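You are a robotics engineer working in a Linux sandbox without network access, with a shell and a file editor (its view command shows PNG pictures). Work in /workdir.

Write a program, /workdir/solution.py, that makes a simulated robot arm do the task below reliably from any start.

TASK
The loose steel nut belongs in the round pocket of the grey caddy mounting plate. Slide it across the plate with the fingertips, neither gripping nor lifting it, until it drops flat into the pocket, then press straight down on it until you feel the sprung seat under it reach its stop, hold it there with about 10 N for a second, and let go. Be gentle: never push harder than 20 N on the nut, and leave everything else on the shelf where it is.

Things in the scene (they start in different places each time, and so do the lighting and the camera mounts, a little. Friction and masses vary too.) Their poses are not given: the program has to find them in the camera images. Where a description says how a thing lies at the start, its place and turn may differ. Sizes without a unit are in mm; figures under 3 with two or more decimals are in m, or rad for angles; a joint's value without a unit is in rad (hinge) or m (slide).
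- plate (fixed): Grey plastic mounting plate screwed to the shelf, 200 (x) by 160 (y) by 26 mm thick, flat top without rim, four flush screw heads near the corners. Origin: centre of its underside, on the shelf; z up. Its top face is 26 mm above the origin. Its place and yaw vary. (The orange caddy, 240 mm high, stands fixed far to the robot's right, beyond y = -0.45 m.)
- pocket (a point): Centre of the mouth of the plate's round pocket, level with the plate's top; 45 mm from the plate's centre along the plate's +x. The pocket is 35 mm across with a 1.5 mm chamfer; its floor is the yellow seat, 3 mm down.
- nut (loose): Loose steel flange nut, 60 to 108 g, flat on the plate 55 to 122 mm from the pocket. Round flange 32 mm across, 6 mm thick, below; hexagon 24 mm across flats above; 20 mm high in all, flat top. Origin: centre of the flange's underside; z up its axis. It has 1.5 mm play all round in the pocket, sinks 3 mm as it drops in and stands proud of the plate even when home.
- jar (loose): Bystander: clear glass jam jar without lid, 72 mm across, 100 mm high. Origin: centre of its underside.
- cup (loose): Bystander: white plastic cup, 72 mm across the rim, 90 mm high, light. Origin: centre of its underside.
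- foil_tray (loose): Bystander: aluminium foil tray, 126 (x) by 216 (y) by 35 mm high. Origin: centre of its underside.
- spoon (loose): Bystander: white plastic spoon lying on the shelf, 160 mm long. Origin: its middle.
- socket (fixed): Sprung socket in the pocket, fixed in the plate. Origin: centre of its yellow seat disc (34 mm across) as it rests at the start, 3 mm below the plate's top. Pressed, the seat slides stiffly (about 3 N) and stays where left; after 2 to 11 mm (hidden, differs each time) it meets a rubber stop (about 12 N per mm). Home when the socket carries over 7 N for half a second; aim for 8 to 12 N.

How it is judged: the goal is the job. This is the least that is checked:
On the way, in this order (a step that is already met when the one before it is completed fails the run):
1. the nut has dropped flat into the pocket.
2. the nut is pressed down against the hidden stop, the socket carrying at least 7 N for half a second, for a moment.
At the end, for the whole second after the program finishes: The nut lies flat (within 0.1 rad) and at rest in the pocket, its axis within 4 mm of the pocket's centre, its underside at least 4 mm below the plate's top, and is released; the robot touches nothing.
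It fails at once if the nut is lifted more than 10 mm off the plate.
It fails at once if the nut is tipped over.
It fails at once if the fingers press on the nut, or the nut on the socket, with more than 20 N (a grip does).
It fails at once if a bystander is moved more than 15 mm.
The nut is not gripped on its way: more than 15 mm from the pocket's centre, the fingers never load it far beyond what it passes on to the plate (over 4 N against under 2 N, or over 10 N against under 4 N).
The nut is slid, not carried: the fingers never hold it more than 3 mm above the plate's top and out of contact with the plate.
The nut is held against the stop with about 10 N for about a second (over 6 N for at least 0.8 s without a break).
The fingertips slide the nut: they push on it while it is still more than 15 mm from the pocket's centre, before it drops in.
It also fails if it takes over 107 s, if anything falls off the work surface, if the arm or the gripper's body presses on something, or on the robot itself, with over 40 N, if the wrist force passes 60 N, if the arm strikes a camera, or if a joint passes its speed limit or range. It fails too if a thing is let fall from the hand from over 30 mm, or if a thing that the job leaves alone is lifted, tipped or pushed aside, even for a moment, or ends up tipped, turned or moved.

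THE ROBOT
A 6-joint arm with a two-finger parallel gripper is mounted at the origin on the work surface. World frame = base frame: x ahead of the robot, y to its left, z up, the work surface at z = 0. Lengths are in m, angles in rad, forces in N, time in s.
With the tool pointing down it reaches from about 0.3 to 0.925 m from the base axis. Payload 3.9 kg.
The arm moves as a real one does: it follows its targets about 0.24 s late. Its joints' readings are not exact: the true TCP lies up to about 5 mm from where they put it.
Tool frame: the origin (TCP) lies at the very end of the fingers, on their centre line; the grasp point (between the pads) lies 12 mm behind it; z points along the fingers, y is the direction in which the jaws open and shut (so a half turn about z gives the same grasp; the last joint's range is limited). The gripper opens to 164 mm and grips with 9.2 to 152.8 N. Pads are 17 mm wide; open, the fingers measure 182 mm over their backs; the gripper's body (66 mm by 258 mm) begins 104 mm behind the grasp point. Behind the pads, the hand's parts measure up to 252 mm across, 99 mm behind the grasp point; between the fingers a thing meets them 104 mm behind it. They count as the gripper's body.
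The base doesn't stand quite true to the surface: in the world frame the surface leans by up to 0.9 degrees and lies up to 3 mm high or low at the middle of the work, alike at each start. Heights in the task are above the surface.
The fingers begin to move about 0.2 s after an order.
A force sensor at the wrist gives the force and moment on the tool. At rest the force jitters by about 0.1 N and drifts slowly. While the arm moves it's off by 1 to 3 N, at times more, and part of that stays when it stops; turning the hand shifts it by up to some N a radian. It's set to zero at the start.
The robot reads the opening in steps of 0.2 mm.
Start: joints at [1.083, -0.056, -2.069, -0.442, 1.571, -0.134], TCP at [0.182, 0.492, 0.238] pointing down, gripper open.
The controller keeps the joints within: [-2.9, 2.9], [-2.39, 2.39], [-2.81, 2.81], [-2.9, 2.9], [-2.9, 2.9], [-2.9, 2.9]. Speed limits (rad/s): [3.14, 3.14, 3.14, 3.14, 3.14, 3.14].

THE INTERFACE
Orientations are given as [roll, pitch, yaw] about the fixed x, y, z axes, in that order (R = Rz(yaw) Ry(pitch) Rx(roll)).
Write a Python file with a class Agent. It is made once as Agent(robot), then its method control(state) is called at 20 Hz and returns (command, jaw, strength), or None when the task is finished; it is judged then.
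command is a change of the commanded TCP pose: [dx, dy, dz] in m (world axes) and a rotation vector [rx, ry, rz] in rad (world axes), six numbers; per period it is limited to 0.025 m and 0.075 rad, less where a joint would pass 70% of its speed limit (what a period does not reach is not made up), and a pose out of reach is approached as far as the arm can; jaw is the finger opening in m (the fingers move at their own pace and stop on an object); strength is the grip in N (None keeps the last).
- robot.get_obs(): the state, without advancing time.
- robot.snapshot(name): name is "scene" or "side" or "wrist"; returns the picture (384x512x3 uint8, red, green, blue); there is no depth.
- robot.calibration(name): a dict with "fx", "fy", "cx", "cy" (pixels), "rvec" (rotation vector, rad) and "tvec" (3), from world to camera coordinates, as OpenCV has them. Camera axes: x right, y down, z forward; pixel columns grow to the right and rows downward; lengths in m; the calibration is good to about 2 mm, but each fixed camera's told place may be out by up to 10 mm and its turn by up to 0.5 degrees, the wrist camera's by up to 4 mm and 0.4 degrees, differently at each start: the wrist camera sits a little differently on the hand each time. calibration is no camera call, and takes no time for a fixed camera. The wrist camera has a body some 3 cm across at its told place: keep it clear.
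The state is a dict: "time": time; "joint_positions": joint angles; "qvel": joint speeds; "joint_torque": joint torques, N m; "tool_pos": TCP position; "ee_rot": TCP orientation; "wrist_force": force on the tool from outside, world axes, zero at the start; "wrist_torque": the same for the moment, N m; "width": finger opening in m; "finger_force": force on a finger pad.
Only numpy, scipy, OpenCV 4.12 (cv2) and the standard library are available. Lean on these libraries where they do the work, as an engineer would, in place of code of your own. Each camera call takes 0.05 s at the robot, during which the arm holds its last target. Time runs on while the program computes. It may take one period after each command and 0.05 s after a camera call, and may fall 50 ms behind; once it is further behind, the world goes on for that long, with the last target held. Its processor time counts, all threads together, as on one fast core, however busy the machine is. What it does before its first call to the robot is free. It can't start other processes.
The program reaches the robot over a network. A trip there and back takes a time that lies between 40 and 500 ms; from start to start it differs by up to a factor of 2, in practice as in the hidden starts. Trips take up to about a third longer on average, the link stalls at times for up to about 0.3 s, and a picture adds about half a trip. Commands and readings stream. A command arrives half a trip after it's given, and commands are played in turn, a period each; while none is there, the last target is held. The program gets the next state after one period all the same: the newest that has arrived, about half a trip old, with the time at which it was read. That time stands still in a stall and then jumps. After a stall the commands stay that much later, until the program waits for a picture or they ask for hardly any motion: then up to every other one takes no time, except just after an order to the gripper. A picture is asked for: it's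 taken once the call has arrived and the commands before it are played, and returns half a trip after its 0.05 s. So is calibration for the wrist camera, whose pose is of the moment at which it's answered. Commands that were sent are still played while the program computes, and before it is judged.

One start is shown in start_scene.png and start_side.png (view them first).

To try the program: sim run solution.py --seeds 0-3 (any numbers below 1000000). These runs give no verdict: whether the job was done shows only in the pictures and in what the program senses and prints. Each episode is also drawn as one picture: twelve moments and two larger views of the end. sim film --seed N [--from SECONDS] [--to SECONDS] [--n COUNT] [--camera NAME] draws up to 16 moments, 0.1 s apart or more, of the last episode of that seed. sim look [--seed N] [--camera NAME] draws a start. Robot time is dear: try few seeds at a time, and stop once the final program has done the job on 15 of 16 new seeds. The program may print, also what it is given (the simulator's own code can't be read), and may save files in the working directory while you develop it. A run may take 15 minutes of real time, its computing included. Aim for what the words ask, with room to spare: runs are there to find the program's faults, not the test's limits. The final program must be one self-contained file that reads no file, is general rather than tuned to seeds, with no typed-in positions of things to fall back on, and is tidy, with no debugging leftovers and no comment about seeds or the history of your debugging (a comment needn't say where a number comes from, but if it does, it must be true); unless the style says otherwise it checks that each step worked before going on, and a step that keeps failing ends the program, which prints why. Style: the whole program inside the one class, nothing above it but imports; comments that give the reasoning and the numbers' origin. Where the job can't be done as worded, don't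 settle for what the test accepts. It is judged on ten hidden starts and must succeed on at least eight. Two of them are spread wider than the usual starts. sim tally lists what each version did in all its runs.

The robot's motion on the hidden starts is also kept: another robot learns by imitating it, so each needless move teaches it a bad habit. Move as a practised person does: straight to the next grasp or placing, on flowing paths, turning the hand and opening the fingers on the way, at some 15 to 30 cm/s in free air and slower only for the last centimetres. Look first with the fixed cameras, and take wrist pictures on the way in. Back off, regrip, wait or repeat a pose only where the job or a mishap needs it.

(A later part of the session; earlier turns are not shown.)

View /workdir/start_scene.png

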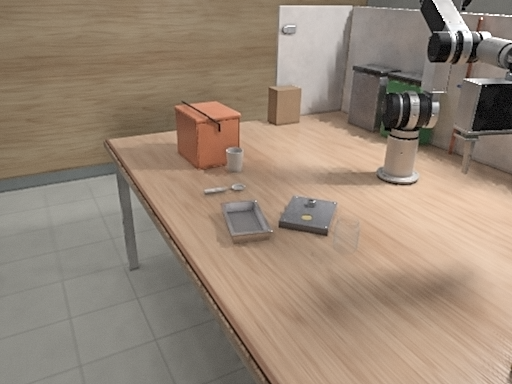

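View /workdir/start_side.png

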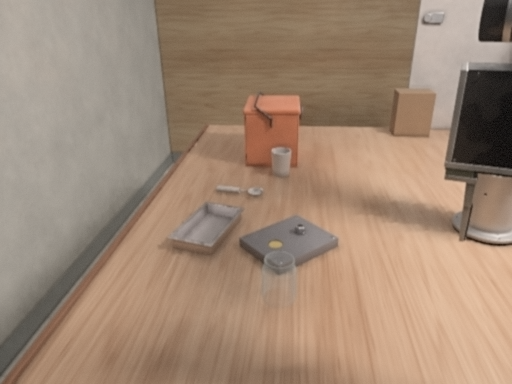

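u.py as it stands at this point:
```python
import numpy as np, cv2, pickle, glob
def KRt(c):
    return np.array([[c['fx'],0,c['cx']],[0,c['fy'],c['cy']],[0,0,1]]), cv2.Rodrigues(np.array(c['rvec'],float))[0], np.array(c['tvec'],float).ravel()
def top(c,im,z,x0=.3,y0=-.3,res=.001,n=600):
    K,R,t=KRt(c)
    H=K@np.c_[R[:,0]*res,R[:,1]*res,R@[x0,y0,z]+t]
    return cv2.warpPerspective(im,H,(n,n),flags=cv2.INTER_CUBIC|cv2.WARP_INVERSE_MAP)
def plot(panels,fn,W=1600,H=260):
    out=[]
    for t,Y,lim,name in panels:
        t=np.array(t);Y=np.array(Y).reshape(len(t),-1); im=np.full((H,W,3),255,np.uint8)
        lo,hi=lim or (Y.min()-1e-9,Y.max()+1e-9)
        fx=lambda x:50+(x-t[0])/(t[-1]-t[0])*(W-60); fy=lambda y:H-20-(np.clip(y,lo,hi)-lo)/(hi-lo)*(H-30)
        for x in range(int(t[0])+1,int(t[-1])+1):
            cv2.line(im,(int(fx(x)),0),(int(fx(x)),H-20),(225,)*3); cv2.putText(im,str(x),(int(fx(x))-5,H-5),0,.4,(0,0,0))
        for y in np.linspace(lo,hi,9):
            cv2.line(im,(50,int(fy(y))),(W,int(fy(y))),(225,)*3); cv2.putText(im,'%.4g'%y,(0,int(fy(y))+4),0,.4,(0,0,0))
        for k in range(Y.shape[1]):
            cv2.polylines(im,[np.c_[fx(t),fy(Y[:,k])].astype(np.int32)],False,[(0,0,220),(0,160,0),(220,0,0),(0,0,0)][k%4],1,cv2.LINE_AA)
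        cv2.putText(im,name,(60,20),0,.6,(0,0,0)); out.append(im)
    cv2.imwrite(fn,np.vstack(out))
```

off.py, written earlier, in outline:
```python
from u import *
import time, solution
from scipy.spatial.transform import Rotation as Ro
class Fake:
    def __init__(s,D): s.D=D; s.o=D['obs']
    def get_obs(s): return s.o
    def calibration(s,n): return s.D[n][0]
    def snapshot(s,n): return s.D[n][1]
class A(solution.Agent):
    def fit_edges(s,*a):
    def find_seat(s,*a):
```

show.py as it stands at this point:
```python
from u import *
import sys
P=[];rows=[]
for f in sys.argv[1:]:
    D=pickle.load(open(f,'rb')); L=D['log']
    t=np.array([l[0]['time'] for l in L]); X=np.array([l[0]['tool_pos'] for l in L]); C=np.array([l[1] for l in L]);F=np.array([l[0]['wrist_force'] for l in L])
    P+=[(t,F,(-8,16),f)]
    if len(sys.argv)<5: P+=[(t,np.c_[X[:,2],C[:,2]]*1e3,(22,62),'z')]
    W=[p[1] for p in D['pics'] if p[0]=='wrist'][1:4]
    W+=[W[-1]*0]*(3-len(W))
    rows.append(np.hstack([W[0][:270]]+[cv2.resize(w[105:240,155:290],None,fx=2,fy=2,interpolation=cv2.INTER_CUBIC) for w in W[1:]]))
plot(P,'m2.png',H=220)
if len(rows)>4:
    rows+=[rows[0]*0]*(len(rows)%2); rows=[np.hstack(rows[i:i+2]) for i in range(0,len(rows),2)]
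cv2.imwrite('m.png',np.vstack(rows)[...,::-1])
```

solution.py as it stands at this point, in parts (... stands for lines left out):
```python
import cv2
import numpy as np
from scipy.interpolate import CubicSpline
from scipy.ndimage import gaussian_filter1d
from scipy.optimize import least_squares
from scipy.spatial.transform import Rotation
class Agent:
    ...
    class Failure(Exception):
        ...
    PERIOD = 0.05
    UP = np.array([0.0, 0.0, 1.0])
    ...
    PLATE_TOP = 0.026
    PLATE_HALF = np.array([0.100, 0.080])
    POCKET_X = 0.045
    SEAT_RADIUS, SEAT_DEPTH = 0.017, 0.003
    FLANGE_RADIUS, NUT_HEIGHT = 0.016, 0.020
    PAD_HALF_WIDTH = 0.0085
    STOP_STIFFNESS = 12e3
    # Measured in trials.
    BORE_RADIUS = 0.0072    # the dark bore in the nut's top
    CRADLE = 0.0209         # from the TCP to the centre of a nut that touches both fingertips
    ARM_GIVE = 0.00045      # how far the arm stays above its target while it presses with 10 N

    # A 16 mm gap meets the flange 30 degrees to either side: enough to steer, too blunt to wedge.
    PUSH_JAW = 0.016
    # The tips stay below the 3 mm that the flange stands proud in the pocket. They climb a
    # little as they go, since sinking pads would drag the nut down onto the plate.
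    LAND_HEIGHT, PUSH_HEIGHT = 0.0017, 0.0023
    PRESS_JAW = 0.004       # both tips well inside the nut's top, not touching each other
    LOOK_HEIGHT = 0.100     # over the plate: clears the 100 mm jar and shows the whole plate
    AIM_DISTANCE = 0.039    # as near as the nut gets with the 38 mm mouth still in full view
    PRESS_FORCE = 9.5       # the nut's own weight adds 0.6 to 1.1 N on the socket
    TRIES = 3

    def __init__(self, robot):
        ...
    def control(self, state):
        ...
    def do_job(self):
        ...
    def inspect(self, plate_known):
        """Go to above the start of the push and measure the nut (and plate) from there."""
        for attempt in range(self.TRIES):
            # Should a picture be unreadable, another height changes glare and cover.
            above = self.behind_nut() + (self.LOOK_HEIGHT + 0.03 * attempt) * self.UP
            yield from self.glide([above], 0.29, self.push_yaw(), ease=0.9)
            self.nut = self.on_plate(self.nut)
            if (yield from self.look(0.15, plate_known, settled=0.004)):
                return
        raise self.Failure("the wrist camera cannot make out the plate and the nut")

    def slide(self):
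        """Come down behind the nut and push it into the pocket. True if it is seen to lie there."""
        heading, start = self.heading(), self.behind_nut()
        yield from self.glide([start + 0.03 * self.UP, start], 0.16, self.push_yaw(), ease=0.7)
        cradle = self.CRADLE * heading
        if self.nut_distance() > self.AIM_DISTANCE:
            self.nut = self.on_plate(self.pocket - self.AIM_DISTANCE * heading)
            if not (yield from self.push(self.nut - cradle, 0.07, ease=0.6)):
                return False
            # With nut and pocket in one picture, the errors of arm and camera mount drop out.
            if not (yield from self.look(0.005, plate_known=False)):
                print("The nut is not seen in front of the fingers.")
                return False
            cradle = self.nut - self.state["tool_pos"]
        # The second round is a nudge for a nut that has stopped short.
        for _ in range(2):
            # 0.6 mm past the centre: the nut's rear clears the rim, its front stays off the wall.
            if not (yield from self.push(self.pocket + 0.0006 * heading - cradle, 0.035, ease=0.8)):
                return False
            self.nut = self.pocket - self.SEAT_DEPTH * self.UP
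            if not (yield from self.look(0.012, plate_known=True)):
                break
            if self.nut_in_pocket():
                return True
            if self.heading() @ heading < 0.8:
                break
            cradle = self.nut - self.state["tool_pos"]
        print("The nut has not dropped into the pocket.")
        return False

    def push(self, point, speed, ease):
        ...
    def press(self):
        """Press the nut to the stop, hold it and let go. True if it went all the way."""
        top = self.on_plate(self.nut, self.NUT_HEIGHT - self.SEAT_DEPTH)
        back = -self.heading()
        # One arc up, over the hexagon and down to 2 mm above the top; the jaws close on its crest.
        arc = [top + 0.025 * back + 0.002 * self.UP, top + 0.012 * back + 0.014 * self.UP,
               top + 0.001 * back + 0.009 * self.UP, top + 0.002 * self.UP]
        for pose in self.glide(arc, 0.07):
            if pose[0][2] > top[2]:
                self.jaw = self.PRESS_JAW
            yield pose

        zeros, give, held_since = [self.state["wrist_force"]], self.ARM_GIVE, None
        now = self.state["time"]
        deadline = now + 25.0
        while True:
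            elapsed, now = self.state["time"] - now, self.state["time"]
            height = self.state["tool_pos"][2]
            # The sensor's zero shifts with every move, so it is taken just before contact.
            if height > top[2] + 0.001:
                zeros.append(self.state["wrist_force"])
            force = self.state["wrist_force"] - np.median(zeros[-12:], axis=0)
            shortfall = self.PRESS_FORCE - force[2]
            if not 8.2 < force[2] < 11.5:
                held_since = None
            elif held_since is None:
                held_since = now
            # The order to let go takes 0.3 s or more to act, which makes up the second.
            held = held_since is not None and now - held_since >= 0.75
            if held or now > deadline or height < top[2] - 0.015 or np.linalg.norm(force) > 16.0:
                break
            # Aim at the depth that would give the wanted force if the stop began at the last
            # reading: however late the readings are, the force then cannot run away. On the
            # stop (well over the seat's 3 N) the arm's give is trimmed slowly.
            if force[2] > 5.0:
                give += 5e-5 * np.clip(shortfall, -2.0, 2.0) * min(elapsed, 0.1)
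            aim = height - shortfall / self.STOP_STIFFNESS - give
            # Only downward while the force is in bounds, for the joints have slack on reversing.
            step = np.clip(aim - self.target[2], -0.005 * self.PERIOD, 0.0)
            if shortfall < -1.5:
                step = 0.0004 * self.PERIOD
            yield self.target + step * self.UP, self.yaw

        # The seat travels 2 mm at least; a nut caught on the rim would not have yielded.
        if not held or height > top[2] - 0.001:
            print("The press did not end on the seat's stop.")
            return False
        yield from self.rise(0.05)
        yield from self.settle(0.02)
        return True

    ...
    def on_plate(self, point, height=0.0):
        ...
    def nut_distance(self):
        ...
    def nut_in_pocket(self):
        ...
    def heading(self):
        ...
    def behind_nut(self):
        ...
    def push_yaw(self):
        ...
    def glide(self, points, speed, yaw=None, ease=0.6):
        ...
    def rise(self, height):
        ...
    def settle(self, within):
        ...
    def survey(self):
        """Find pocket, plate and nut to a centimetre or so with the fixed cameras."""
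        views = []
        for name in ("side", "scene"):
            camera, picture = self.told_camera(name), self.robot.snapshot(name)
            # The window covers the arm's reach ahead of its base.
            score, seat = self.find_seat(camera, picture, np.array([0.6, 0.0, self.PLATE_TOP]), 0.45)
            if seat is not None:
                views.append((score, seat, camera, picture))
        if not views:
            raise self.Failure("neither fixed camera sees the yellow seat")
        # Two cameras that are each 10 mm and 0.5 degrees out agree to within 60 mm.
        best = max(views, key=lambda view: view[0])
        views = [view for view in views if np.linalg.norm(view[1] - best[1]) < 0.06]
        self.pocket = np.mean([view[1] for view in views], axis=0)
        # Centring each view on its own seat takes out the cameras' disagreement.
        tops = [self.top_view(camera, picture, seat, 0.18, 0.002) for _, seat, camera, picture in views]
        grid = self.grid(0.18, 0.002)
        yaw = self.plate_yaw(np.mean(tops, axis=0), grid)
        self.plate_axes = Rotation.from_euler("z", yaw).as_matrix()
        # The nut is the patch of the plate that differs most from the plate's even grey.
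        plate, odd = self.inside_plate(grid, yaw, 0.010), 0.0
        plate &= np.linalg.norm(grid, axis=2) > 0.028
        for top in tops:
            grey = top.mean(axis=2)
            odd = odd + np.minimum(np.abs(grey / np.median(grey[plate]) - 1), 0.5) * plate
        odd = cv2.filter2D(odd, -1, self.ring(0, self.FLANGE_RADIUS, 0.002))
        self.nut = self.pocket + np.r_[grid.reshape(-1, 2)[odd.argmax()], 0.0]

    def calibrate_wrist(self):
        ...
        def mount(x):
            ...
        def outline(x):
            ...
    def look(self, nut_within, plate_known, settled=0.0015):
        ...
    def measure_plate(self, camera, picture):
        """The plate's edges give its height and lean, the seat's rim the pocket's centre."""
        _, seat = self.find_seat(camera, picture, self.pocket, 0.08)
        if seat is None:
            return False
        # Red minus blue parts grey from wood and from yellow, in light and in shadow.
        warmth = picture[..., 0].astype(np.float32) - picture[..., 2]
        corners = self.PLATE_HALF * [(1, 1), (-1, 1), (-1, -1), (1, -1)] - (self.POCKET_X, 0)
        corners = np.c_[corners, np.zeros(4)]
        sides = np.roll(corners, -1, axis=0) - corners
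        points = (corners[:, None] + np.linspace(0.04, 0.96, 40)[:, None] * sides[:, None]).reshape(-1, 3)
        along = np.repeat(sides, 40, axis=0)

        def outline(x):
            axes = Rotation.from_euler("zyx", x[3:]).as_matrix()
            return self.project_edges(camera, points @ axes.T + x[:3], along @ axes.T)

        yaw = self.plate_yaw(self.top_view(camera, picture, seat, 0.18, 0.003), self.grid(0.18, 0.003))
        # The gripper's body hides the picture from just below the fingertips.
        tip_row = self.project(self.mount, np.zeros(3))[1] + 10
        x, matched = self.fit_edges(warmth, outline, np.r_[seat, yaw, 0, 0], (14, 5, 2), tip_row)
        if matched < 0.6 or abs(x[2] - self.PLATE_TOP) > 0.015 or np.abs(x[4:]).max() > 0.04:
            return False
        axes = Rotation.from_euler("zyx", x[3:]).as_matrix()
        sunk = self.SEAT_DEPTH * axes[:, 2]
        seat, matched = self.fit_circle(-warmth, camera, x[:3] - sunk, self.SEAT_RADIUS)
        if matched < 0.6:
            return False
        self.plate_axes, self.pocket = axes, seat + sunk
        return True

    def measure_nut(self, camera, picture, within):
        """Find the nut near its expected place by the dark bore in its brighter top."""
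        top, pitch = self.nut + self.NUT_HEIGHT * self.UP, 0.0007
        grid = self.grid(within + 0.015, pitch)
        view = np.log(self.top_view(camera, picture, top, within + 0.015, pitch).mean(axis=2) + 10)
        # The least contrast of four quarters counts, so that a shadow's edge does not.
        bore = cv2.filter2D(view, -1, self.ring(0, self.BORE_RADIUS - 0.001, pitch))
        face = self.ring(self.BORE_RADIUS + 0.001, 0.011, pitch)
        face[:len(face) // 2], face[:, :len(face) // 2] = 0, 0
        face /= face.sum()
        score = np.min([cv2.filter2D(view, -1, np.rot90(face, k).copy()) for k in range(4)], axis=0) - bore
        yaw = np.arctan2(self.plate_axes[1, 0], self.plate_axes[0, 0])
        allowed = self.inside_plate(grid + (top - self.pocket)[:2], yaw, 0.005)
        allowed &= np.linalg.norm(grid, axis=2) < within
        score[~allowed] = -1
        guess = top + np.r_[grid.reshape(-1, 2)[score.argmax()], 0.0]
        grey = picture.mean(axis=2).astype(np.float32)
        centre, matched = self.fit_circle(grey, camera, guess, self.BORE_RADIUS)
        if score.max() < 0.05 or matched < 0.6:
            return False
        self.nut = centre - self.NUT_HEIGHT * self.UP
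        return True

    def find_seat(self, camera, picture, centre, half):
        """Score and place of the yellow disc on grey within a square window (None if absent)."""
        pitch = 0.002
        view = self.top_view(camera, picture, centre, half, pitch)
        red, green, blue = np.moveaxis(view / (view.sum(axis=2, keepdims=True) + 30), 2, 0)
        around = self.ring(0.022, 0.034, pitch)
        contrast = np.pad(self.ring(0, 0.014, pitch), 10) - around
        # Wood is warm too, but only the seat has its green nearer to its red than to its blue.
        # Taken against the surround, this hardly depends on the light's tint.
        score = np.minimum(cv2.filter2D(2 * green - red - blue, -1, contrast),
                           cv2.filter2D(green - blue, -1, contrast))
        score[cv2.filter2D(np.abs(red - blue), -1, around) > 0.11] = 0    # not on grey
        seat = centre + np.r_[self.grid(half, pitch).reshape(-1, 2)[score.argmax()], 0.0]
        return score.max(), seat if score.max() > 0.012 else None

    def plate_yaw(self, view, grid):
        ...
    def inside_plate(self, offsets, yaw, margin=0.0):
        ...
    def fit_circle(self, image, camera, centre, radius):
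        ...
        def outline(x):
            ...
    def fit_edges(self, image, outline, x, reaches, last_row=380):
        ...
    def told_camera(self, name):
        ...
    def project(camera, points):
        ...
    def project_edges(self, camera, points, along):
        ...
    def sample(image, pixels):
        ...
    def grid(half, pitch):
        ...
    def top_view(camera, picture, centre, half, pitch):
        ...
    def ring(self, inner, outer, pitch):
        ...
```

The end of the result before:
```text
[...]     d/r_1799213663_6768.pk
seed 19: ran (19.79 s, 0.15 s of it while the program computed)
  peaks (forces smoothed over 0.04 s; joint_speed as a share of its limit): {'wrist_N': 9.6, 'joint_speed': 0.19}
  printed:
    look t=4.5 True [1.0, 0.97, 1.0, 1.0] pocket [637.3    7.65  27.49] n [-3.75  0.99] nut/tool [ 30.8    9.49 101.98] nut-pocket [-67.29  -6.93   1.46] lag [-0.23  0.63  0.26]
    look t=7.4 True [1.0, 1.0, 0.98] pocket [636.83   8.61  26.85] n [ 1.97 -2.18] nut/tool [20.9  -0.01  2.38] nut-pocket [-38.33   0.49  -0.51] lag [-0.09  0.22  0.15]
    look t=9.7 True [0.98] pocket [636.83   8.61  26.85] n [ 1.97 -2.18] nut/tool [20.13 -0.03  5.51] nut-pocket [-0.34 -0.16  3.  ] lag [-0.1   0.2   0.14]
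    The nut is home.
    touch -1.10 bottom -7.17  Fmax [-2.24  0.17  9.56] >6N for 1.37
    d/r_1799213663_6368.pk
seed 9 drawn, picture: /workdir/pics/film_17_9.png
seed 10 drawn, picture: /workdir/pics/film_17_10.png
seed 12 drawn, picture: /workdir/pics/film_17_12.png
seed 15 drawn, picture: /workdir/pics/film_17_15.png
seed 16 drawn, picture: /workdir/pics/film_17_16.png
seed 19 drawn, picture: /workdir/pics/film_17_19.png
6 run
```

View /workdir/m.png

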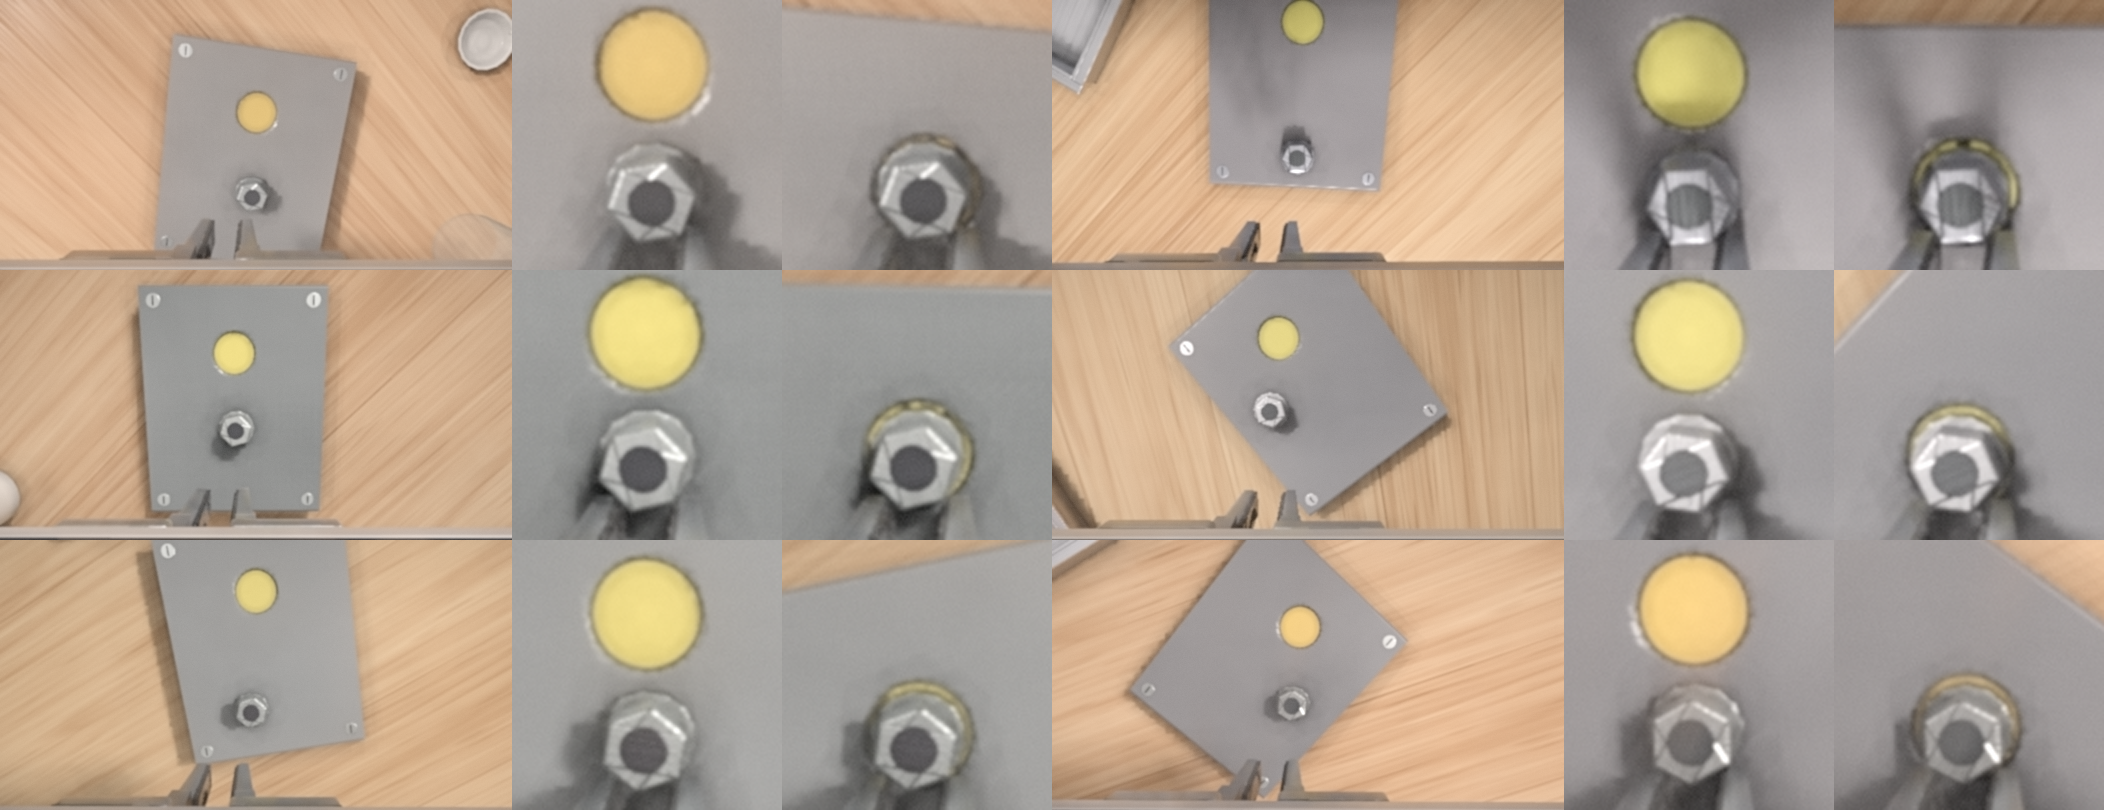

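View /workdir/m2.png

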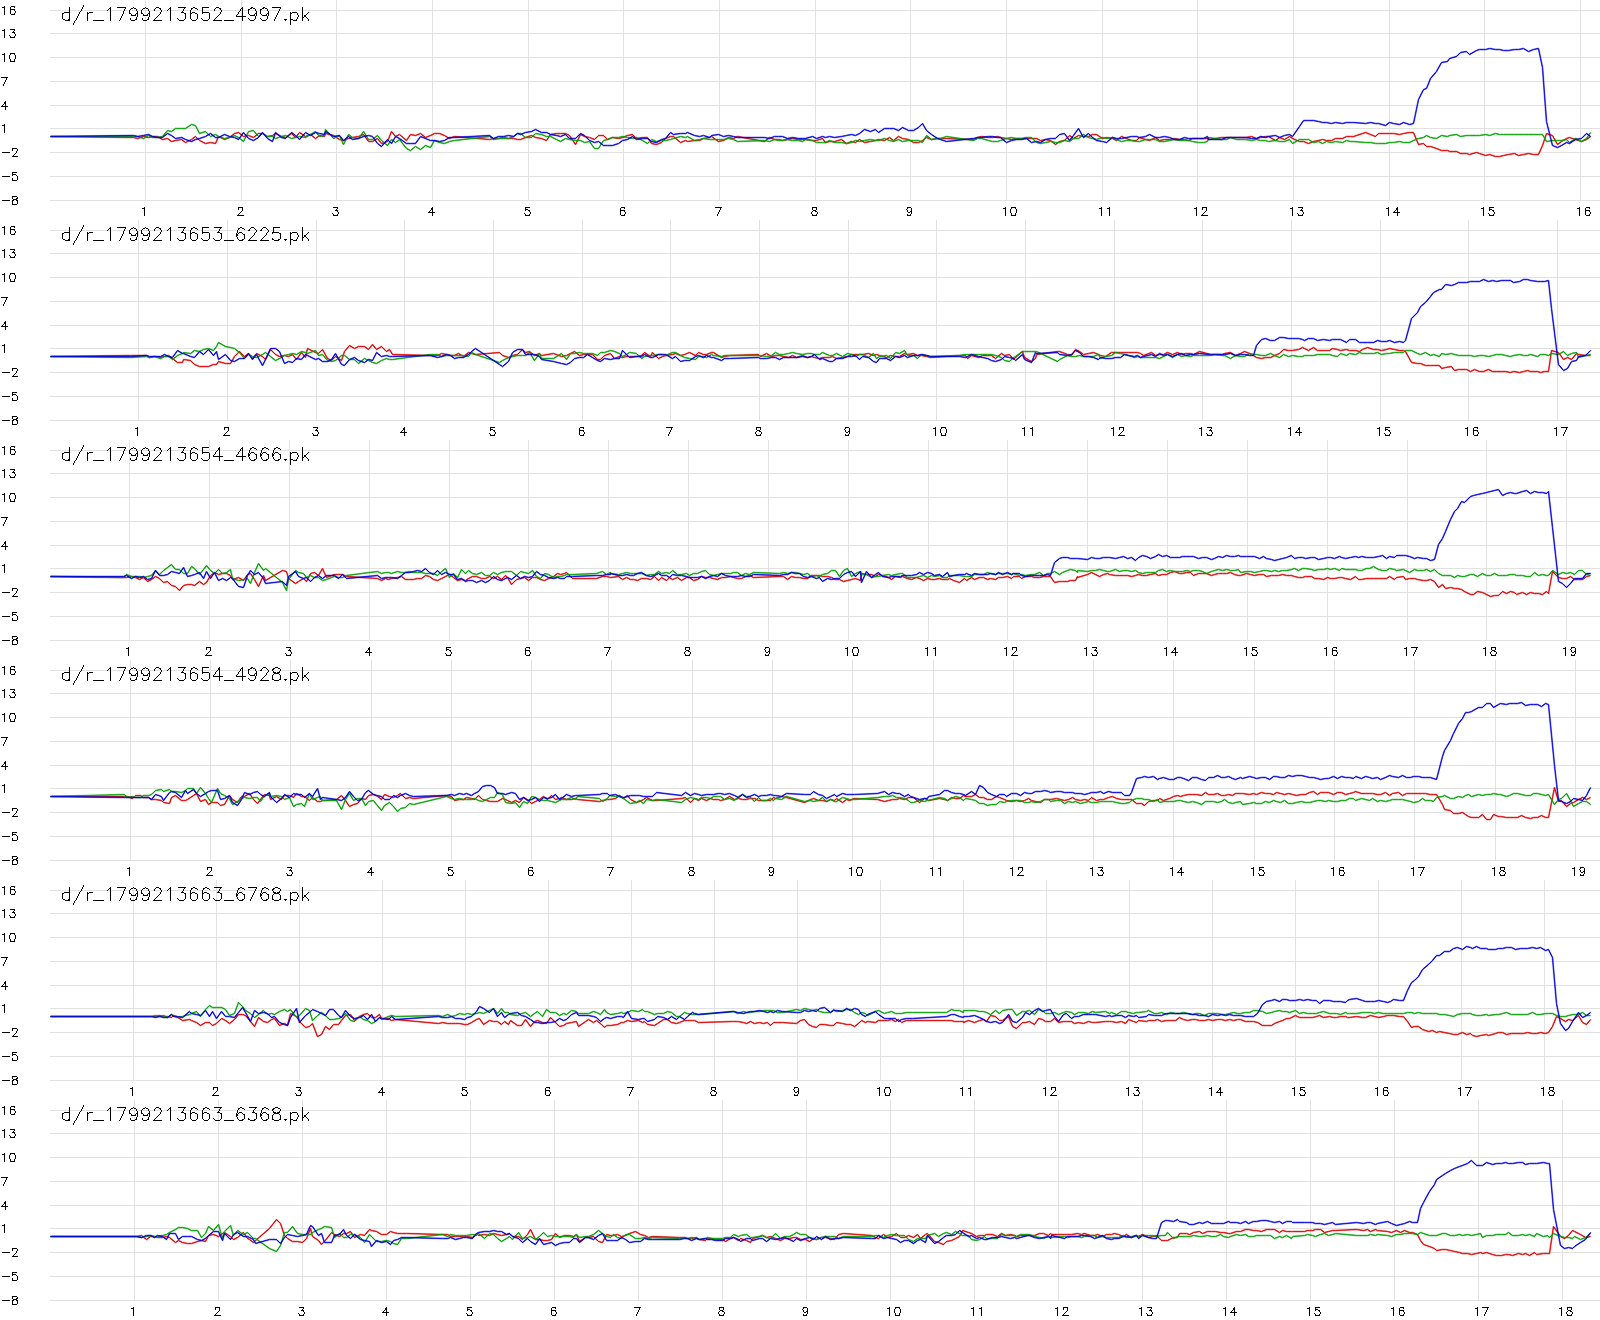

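```bash
cd /workdir; python3 - <<'E'
s=open('solution.py').read()
def rep(a,b):
    global s
    assert s.count(a)==1,a
    s=s.replace(a,b)
rep("ARM_GIVE = 0.00045      # how far the arm stays above its target while it presses with 10 N","ARM_GIVE = 0.0011       # under 10 N the arm stays above its target by this times reach squared")
rep('''        zeros, give, held_since = [self.state["wrist_force"]], self.ARM_GIVE, None
        now = self.state["time"]
''','''        give = self.ARM_GIVE * (top[:2] @ top[:2])
        zeros, held_since, now = [self.state["wrist_force"]], None, self.state["time"]
''')
rep('''            # Should a picture be unreadable, another height changes glare and cover.
            above = self.behind_nut() + (self.LOOK_HEIGHT + 0.03 * attempt) * self.UP
''','''            # A long push is viewed from farther on and higher up, to keep the seat in the picture.
            # Should a picture be unreadable, another height changes glare and cover.
            extra = 0.6 * max(self.nut_distance() - 0.08, 0.0)
            above = (self.behind_nut() + extra * self.heading()
                     + (self.LOOK_HEIGHT + extra + 0.03 * attempt) * self.UP)
''')
rep("if self.nut_distance() > self.AIM_DISTANCE:","if self.nut_distance() > self.AIM_DISTANCE + 0.005:")
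rep('''        for pose in self.glide(arc, 0.07):''','''        from_above = self.target[2] > top[2]
        for pose in self.glide(arc[2:] if from_above else arc, 0.15 if from_above else 0.08):''')
open('solution.py','w').write(s)
E
cat > off3.py <<'E'
from u import *
import types,sys
from scipy.spatial.transform import Rotation as Ro
src=open('solution.py').read().replace("        score[~allowed] = -1\n","        score[~allowed] = -1; self.sc=score\n")
M=types.ModuleType('m'); exec(src,M.__dict__)
from off import Fake,run
np.set_printoptions(precision=2,suppress=True,linewidth=170)
for f in sorted(glob.glob('d/r_*'))[int(sys.argv[1]):]:
    D=pickle.load(open(f,'rb')); E={'obs':D['o0']}
    for n,im,o in D['pics'][:3]: E[n]=(D['cal'][n],im)
    r=Fake(E); a=M.Agent(r); a.survey(); s0=a.pocket.copy(),a.nut.copy(); a.calibrate_wrist(); out=[]
    for k,(n,im,o) in enumerate(D['pics'][3:6]):
        E['wrist']=(None,im); r.o=o; a.state=o; a.target=o['tool_pos']
        if k: a.nut=D['ev'][k][2]+[.002,.002,0]
        ok=run(a.look([.15,.005,.012][k],k==2)); m=a.sc.copy(); y,x=np.unravel_index(m.argmax(),m.shape); b=m.max(); m[max(y-8,0):y+9,max(x-8,0):x+9]=-1; out+=[b,m.max()]
        if k==0: land=a.behind_nut(); e=np.r_[(a.pocket-s0[0])[:2],(a.nut-s0[1])[:2]]*1e3
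        if k==1: h=(land-a.on_plate(land))[2]*1e3
    print(f[-7:],np.array(out),'land h by 2nd look %.2f'%h,'survey err',e.round())
E
python3 off3.py 3
```

```text
5440.pk [ 0.55  0.23  0.55 -0.18  0.51  0.07] land h by 2nd look 1.13 survey err [-2. -2.  1.  6.]
5698.pk [ 0.67  0.37  0.57 -0.13  0.6   0.  ] land h by 2nd look 1.97 survey err [ -7. -26.  -6. -18.]
5737.pk [ 0.4   0.18  0.52 -0.01  0.51  0.02] land h by 2nd look 0.81 survey err [-2. -6. -1.  2.]
6157.pk [ 0.51  0.22  0.41 -0.16  0.44 -0.05] land h by 2nd look 2.05 survey err [-7. -6. -2.  1.]
4997.pk [ 0.5   0.37  0.5  -0.16  0.51 -0.07] land h by 2nd look 2.45 survey err [ -7. -36.  -7. -30.]
6225.pk [ 0.47  0.16  0.21 -0.38  0.21  0.12] land h by 2nd look 1.51 survey err [ -4. -25.  -4. -17.]
4666.pk [ 0.64  0.22  0.63 -0.11  0.63  0.16] land h by 2nd look 1.65 survey err [-2. -1.  0. -6.]
4928.pk [ 0.53  0.21  0.41 -0.31  0.43 -0.02] land h by 2nd look 1.71 survey err [ -5. -24.   2. -23.]
6368.pk [ 0.4   0.15  0.32 -0.16  0.28  0.03] land h by 2nd look 1.71 survey err [ -7. -14.  -2.  -9.]
6768.pk [ 0.54  0.12  0.5  -0.2   0.51  0.04] land h by 2nd look 1.87 survey err [-13. -18. -11. -14.]
```

```bash
cd /workdir; python3 - <<'E'
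s=open('solution.py').read()
def rep(a,b):
    global s
    assert s.count(a)==1,a
    s=s.replace(a,b)
rep("0.0017, 0.0023","0.0019, 0.0024")
rep('''            score, seat = self.find_seat(camera, picture, np.array([0.6, 0.0, self.PLATE_TOP]), 0.45)
            if seat is not None:
                views.append((score, seat, camera, picture))''','''            middle = np.array([0.6, 0.0, self.PLATE_TOP])
            score, pocket = self.find_pocket(camera, picture, middle, 0.45)
            if pocket is not None:
                views.append((score, pocket, camera, picture))''')
rep("tops = [self.top_view(camera, picture, seat, 0.18, 0.002) for _, seat, camera, picture in views]","tops = [self.top_view(camera, picture, place, 0.18, 0.002) for _, place, camera, picture in views]")
rep("on its own seat takes","on its own pocket takes")
rep("to a centimetre or so","to within a few centimetres")
rep("        # Two cameras that are each 10 mm and 0.5 degrees out agree to within 60 mm.\n","        # Errors of 10 mm and 0.5 degrees grow in these slanting views; beyond 80 mm, one is wrong.\n")
rep("best[1]) < 0.06]","best[1]) < 0.08]")
rep('''        _, seat = self.find_seat(camera, picture, self.pocket, 0.08)
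        if seat is None:''','''        _, pocket = self.find_pocket(camera, picture, self.pocket, 0.09)
        if pocket is None:''')
rep("self.top_view(camera, picture, seat, 0.18, 0.003)","self.top_view(camera, picture, pocket, 0.18, 0.003)")
rep("np.r_[seat, yaw, 0, 0]","np.r_[pocket, yaw, 0, 0]")
rep('''        self.plate_axes, self.pocket = axes, seat + sunk
''','''        # The nut was placed relative to the pocket, so its expected place moves along.
        self.nut = self.nut + (seat + sunk - self.pocket)
        self.plate_axes, self.pocket = axes, seat + sunk
''')
rep('''    def find_seat(self, camera, picture, centre, half):
        """Score and place of the yellow disc on grey within a square window (None if absent)."""
        pitch = 0.002
        view = self.top_view(camera, picture, centre, half, pitch)''','''    def find_pocket(self, camera, picture, centre, half):
        """Score and place (or None) of the pocket, a yellow disc on grey, in a square window."""
        pitch = 0.002
        view = self.top_view(camera, picture, centre - self.SEAT_DEPTH * self.UP, half, pitch)''')
rep('''        seat = centre + np.r_[self.grid(half, pitch).reshape(-1, 2)[score.argmax()], 0.0]
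        return score.max(), seat if''','''        pocket = centre + np.r_[self.grid(half, pitch).reshape(-1, 2)[score.argmax()], 0.0]
        return score.max(), pocket if''')
rep('''            if (yield from self.look(0.15, plate_known, settled=0.004)):''','''            # Search the whole plate once the nut's expected place is in doubt.
            within = 0.15 if attempt or plate_known else 0.03
            if (yield from self.look(within, plate_known, settled=0.004)):''')
rep('''        self.nut = centre - self.NUT_HEIGHT * self.UP
        return True''','''        self.nut = centre - self.NUT_HEIGHT * self.UP
        return True''')
open('solution.py','w').write(s)
E
sed -i 's/find_seat/find_pocket/g' off.py; sed -i 's/\[.15,.005/[.03,.005/; s/if k: a.nut=/if k==1: a.pocket=D["ev"][1][1]\n        if k: a.nut=/' off3.py; python3 off3.py 3
# fault injection: first final push ends short / off to the side
for v in short side; do cat solution.py wrap.txt > f_$v.py; done
cat >> f_short.py <<'E'
    n=0
    def push(s,p,*a,**k):
        s.n+=1
        if s.n==2: p=p-0.006*s.heading()
        return (yield from super().push(p,*a,**k))
E
cat >> f_side.py <<'E'
    n=0
    def push(s,p,*a,**k):
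        s.n+=1
        if s.n==2: p=p+0.007*np.cross(s.UP,s.heading())-0.003*s.heading()
        return (yield from super().push(p,*a,**k))
E
sim run f_short.py --seeds 6 | tee a.txt; sim run f_side.py --seeds 7 | tee b.txt; python3 show.py $(cat a.txt b.txt| grep -o 'd/r_.*pk')
```

View /workdir/m2.png

```text
5440.pk [ 0.55  0.23  0.55 -0.18  0.51  0.07] land h by 2nd look 1.35 survey err [-1.  3. -0.  7.]
5698.pk [ 0.67  0.22  0.57 -0.13  0.6   0.  ] land h by 2nd look 2.23 survey err [ -5. -20.  -5. -18.]
5737.pk [ 0.4   0.17  0.52 -0.01  0.51  0.02] land h by 2nd look 0.97 survey err [-1. -1. -2.  1.]
6157.pk [ 0.51  0.21  0.41 -0.16  0.44 -0.05] land h by 2nd look 2.24 survey err [-5. -1. -3.  1.]
4997.pk [ 0.5   0.14  0.5  -0.16  0.51 -0.07] land h by 2nd look 2.60 survey err [ -6. -30.  -7. -30.]
6225.pk [ 0.47  0.16  0.21 -0.38  0.21  0.12] land h by 2nd look 1.74 survey err [ -2. -19.  -4. -17.]
4666.pk [ 0.65  0.23  0.63 -0.11  0.63  0.16] land h by 2nd look 1.84 survey err [-0.  4.  0. -5.]
4928.pk [ 0.52  0.21  0.41 -0.31  0.43 -0.02] land h by 2nd look 1.91 survey err [ -3. -17.   2. -22.]
6368.pk [ 0.4   0.16  0.32 -0.16  0.28  0.03] land h by 2nd look 1.92 survey err [ -5.  -9.  -3. -10.]
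6768.pk [ 0.54  0.12  0.5  -0.2   0.51  0.04] land h by 2nd look 2.03 survey err [-12. -13. -12. -13.]
seed 6: ran (24.3 s, 0.12 s of it while the program computed)
  peaks (forces smoothed over 0.04 s; joint_speed as a share of its limit): {'wrist_N': 8.92, 'joint_speed': 0.2}
  printed:
    look t=4.7 True [1.0, 1.0, 1.0, 1.0] pocket [672.77 -75.57  24.86] n [ 9.92 -8.04] nut/tool [ 21.76   7.06 103.39] nut-pocket [-50.78   3.45  -0.05] lag [-0.05  0.55  0.34]
    look t=7.3 False [0.77] pocket [672.77 -75.57  24.86] n [ 9.92 -8.04] nut/tool [21.09  0.15  2.79] nut-pocket [-39.    -0.    -0.47] lag [-0.15  0.19  0.14]
    The nut is not seen in front of the fingers.
    look t=9.5 True [1.0] pocket [672.77 -75.57  24.86] n [ 9.92 -8.04] nut/tool [ 28.46  -0.02 101.71] nut-pocket [-39.34  -0.05  -0.46] lag [ 0.08  0.03 -0.53]
    look t=13.1 True [1.0] pocket [672.77 -75.57  24.86] n [ 9.92 -8.04] nut/tool [23.75  0.03  5.86] nut-pocket [-2.73 -0.1   3.  ] lag [-0.15  0.18  0.15]
    look t=14.2 True [1.0] pocket [672.77 -75.57  24.86] n [ 9.92 -8.04] nut/tool [22.46 -0.17  5.83] nut-pocket [-0.96 -0.35  3.  ] lag [-0.23  0.2   0.15]
    The nut is home.
    touch -0.11 bottom -8.01  Fmax [-1.69 -0.38  9.09] >6N for 1.40
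    d/r_1799213772_6727.pk
seed 6 drawn, picture: /workdir/pics/film_18_6.png
1 run
seed 7: ran (25.04 s, 0.12 s of it while the program computed)
  peaks (forces smoothed over 0.04 s; joint_speed as a share of its limit): {'wrist_N': 10.74, 'joint_speed': 0.35}
  printed:
    look t=4.4 True [1.0, 0.97, 1.0, 1.0] pocket [457.46 112.24  28.58] n [  1.14 -11.59] nut/tool [ 39.84 -11.58  99.68] nut-pocket [-59.22  -6.01  -0.02] lag [-0.08  0.45  0.34]
    look t=7.2 True [1.0, 1.0, 0.98] pocket [457.92 112.68  28.62] n [ 5.88 -7.2 ] nut/tool [21.03 -0.18  2.51] nut-pocket [-38.85   0.43  -0.46] lag [-0.11  0.2  -0.09]
    look t=9.5 True [0.98] pocket [457.92 112.68  28.62] n [ 5.88 -7.2 ] nut/tool [21.73  2.98  5.74] nut-pocket [-1.96 -3.87  3.  ] lag [-0.01  0.2   0.14]
    The nut has not dropped into the pocket.
    look t=12.7 True [1.0] pocket [457.92 112.68  28.62] n [ 5.88 -7.2 ] nut/tool [ 29.05  -0.65 101.83] nut-pocket [-4.17 -0.66 -0.01] lag [-0.08  0.13 -0.13]
    look t=15.5 True [0.98] pocket [457.92 112.68  28.62] n [ 5.88 -7.2 ] nut/tool [20.   -0.52  5.57] nut-pocket [-0.56 -0.45  3.  ] lag [0.15 0.22 0.16]
    The nut is home.
    touch -0.91 bottom -4.60  Fmax [-3.2   0.19 10.57] >6N for 1.35
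    d/r_1799213790_4579.pk
seed 7 drawn, picture: /workdir/pics/film_19_7.png
1 run
```

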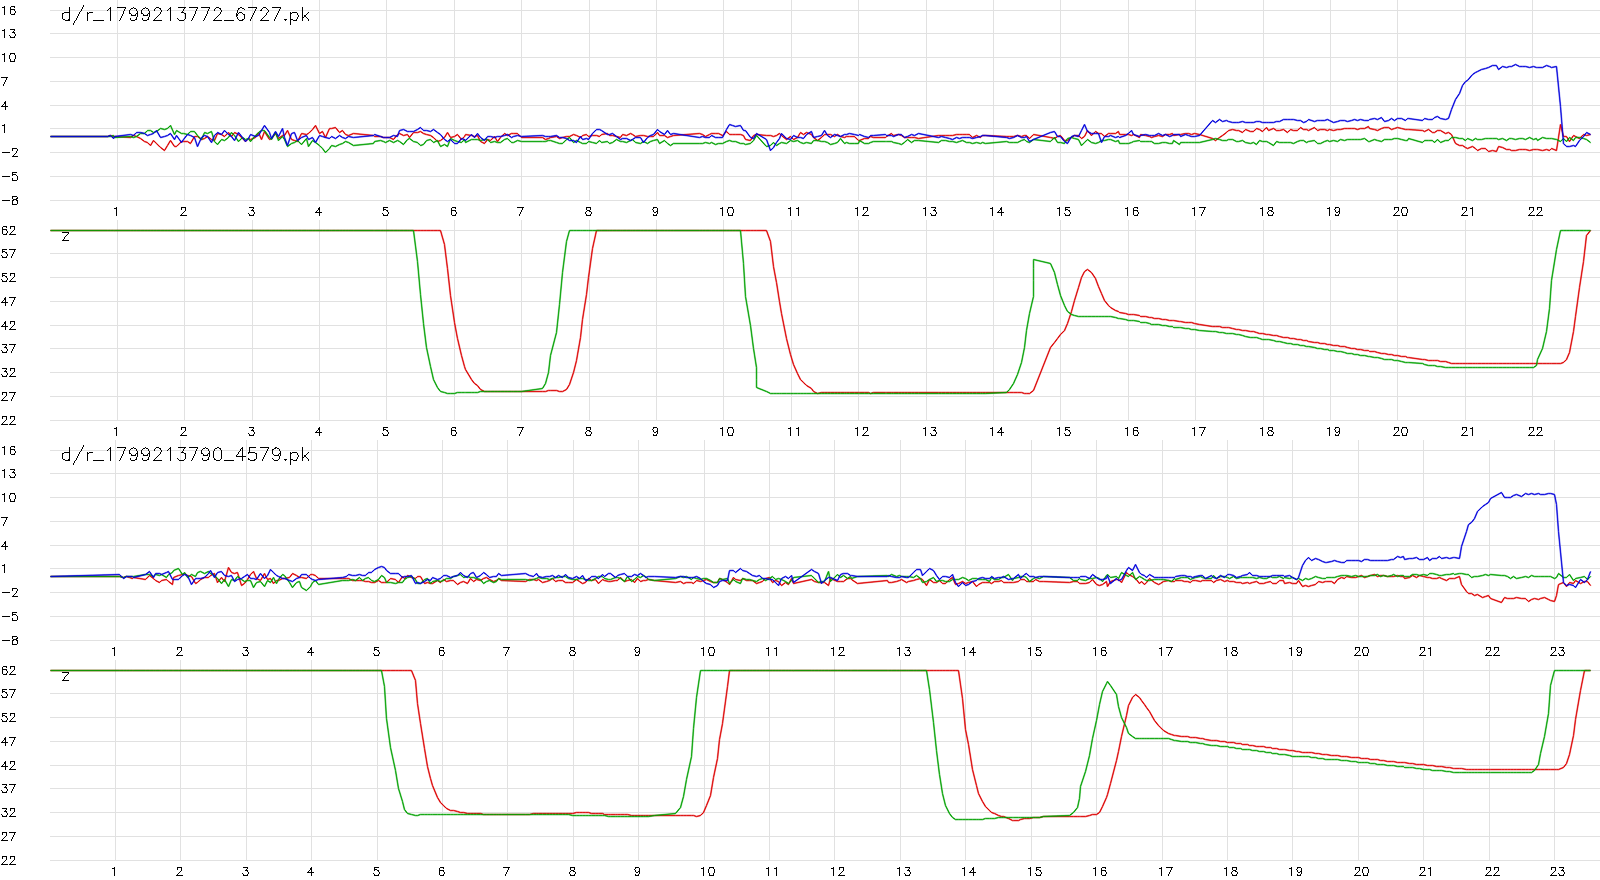

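```bash
cd /workdir; cat > off4.py <<'E'
from off import *
import sys
D=pickle.load(open(sys.argv[1],'rb')); E={'obs':D['o0']}
for n,im,o in D['pics'][:3]: E[n]=(D['cal'][n],im)
class B(A):
    def fit_edges(s,im,ol,x,*a):
        r=super().fit_edges(im,ol,x,*a)
        for p in ol(x)[0]: cv2.circle(s.v,tuple((p*2+.5).astype(int).tolist()),1,(255,0,0))
        for p in ol(r[0])[0]: cv2.circle(s.v,tuple((p*2+.5).astype(int).tolist()),1,(0,0,255))
        return r
r=Fake(E); a=B(r); a.v=np.zeros((9,9,3),'u1'); a.survey(); a.calibrate_wrist(); V=[]
for k,(n,im,o) in enumerate(D['pics'][3:5]):
    E['wrist']=(None,im); r.o=o; a.state=o; a.target=o['tool_pos']; a.v=cv2.resize(im,None,fx=2,fy=2)
    if k: a.nut=D['ev'][k][2]
    print(run(a.look([.03,.005][k],False))); V.append(a.v[:560])
cv2.imwrite('m.png',np.vstack(V)[...,::-1])
E
python3 off4.py d/r_1799213772_6727.pk
```

View /workdir/m.png

```text
     seat 0.038 [672. -72.  26.]
     seat 0.032 [684. -76.  26.]
     fit [ 0.54  0.4  -2.52 -4.7 ] 1.0
     seat 0.095 [672. -76.  26.]
     fit [ 672.88  -75.55   24.86 -310.58    9.92    8.04] 1.0
     fit [-0.11 -0.02  0.56] 1.0
     fit [-0.09  0.24 -0.09] 1.0
True
     seat 0.097 [670.77 -75.57  24.86]
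     fit [ 670.49  -70.12   30.62 2835.51   56.85 -151.53] 0.77
False
```

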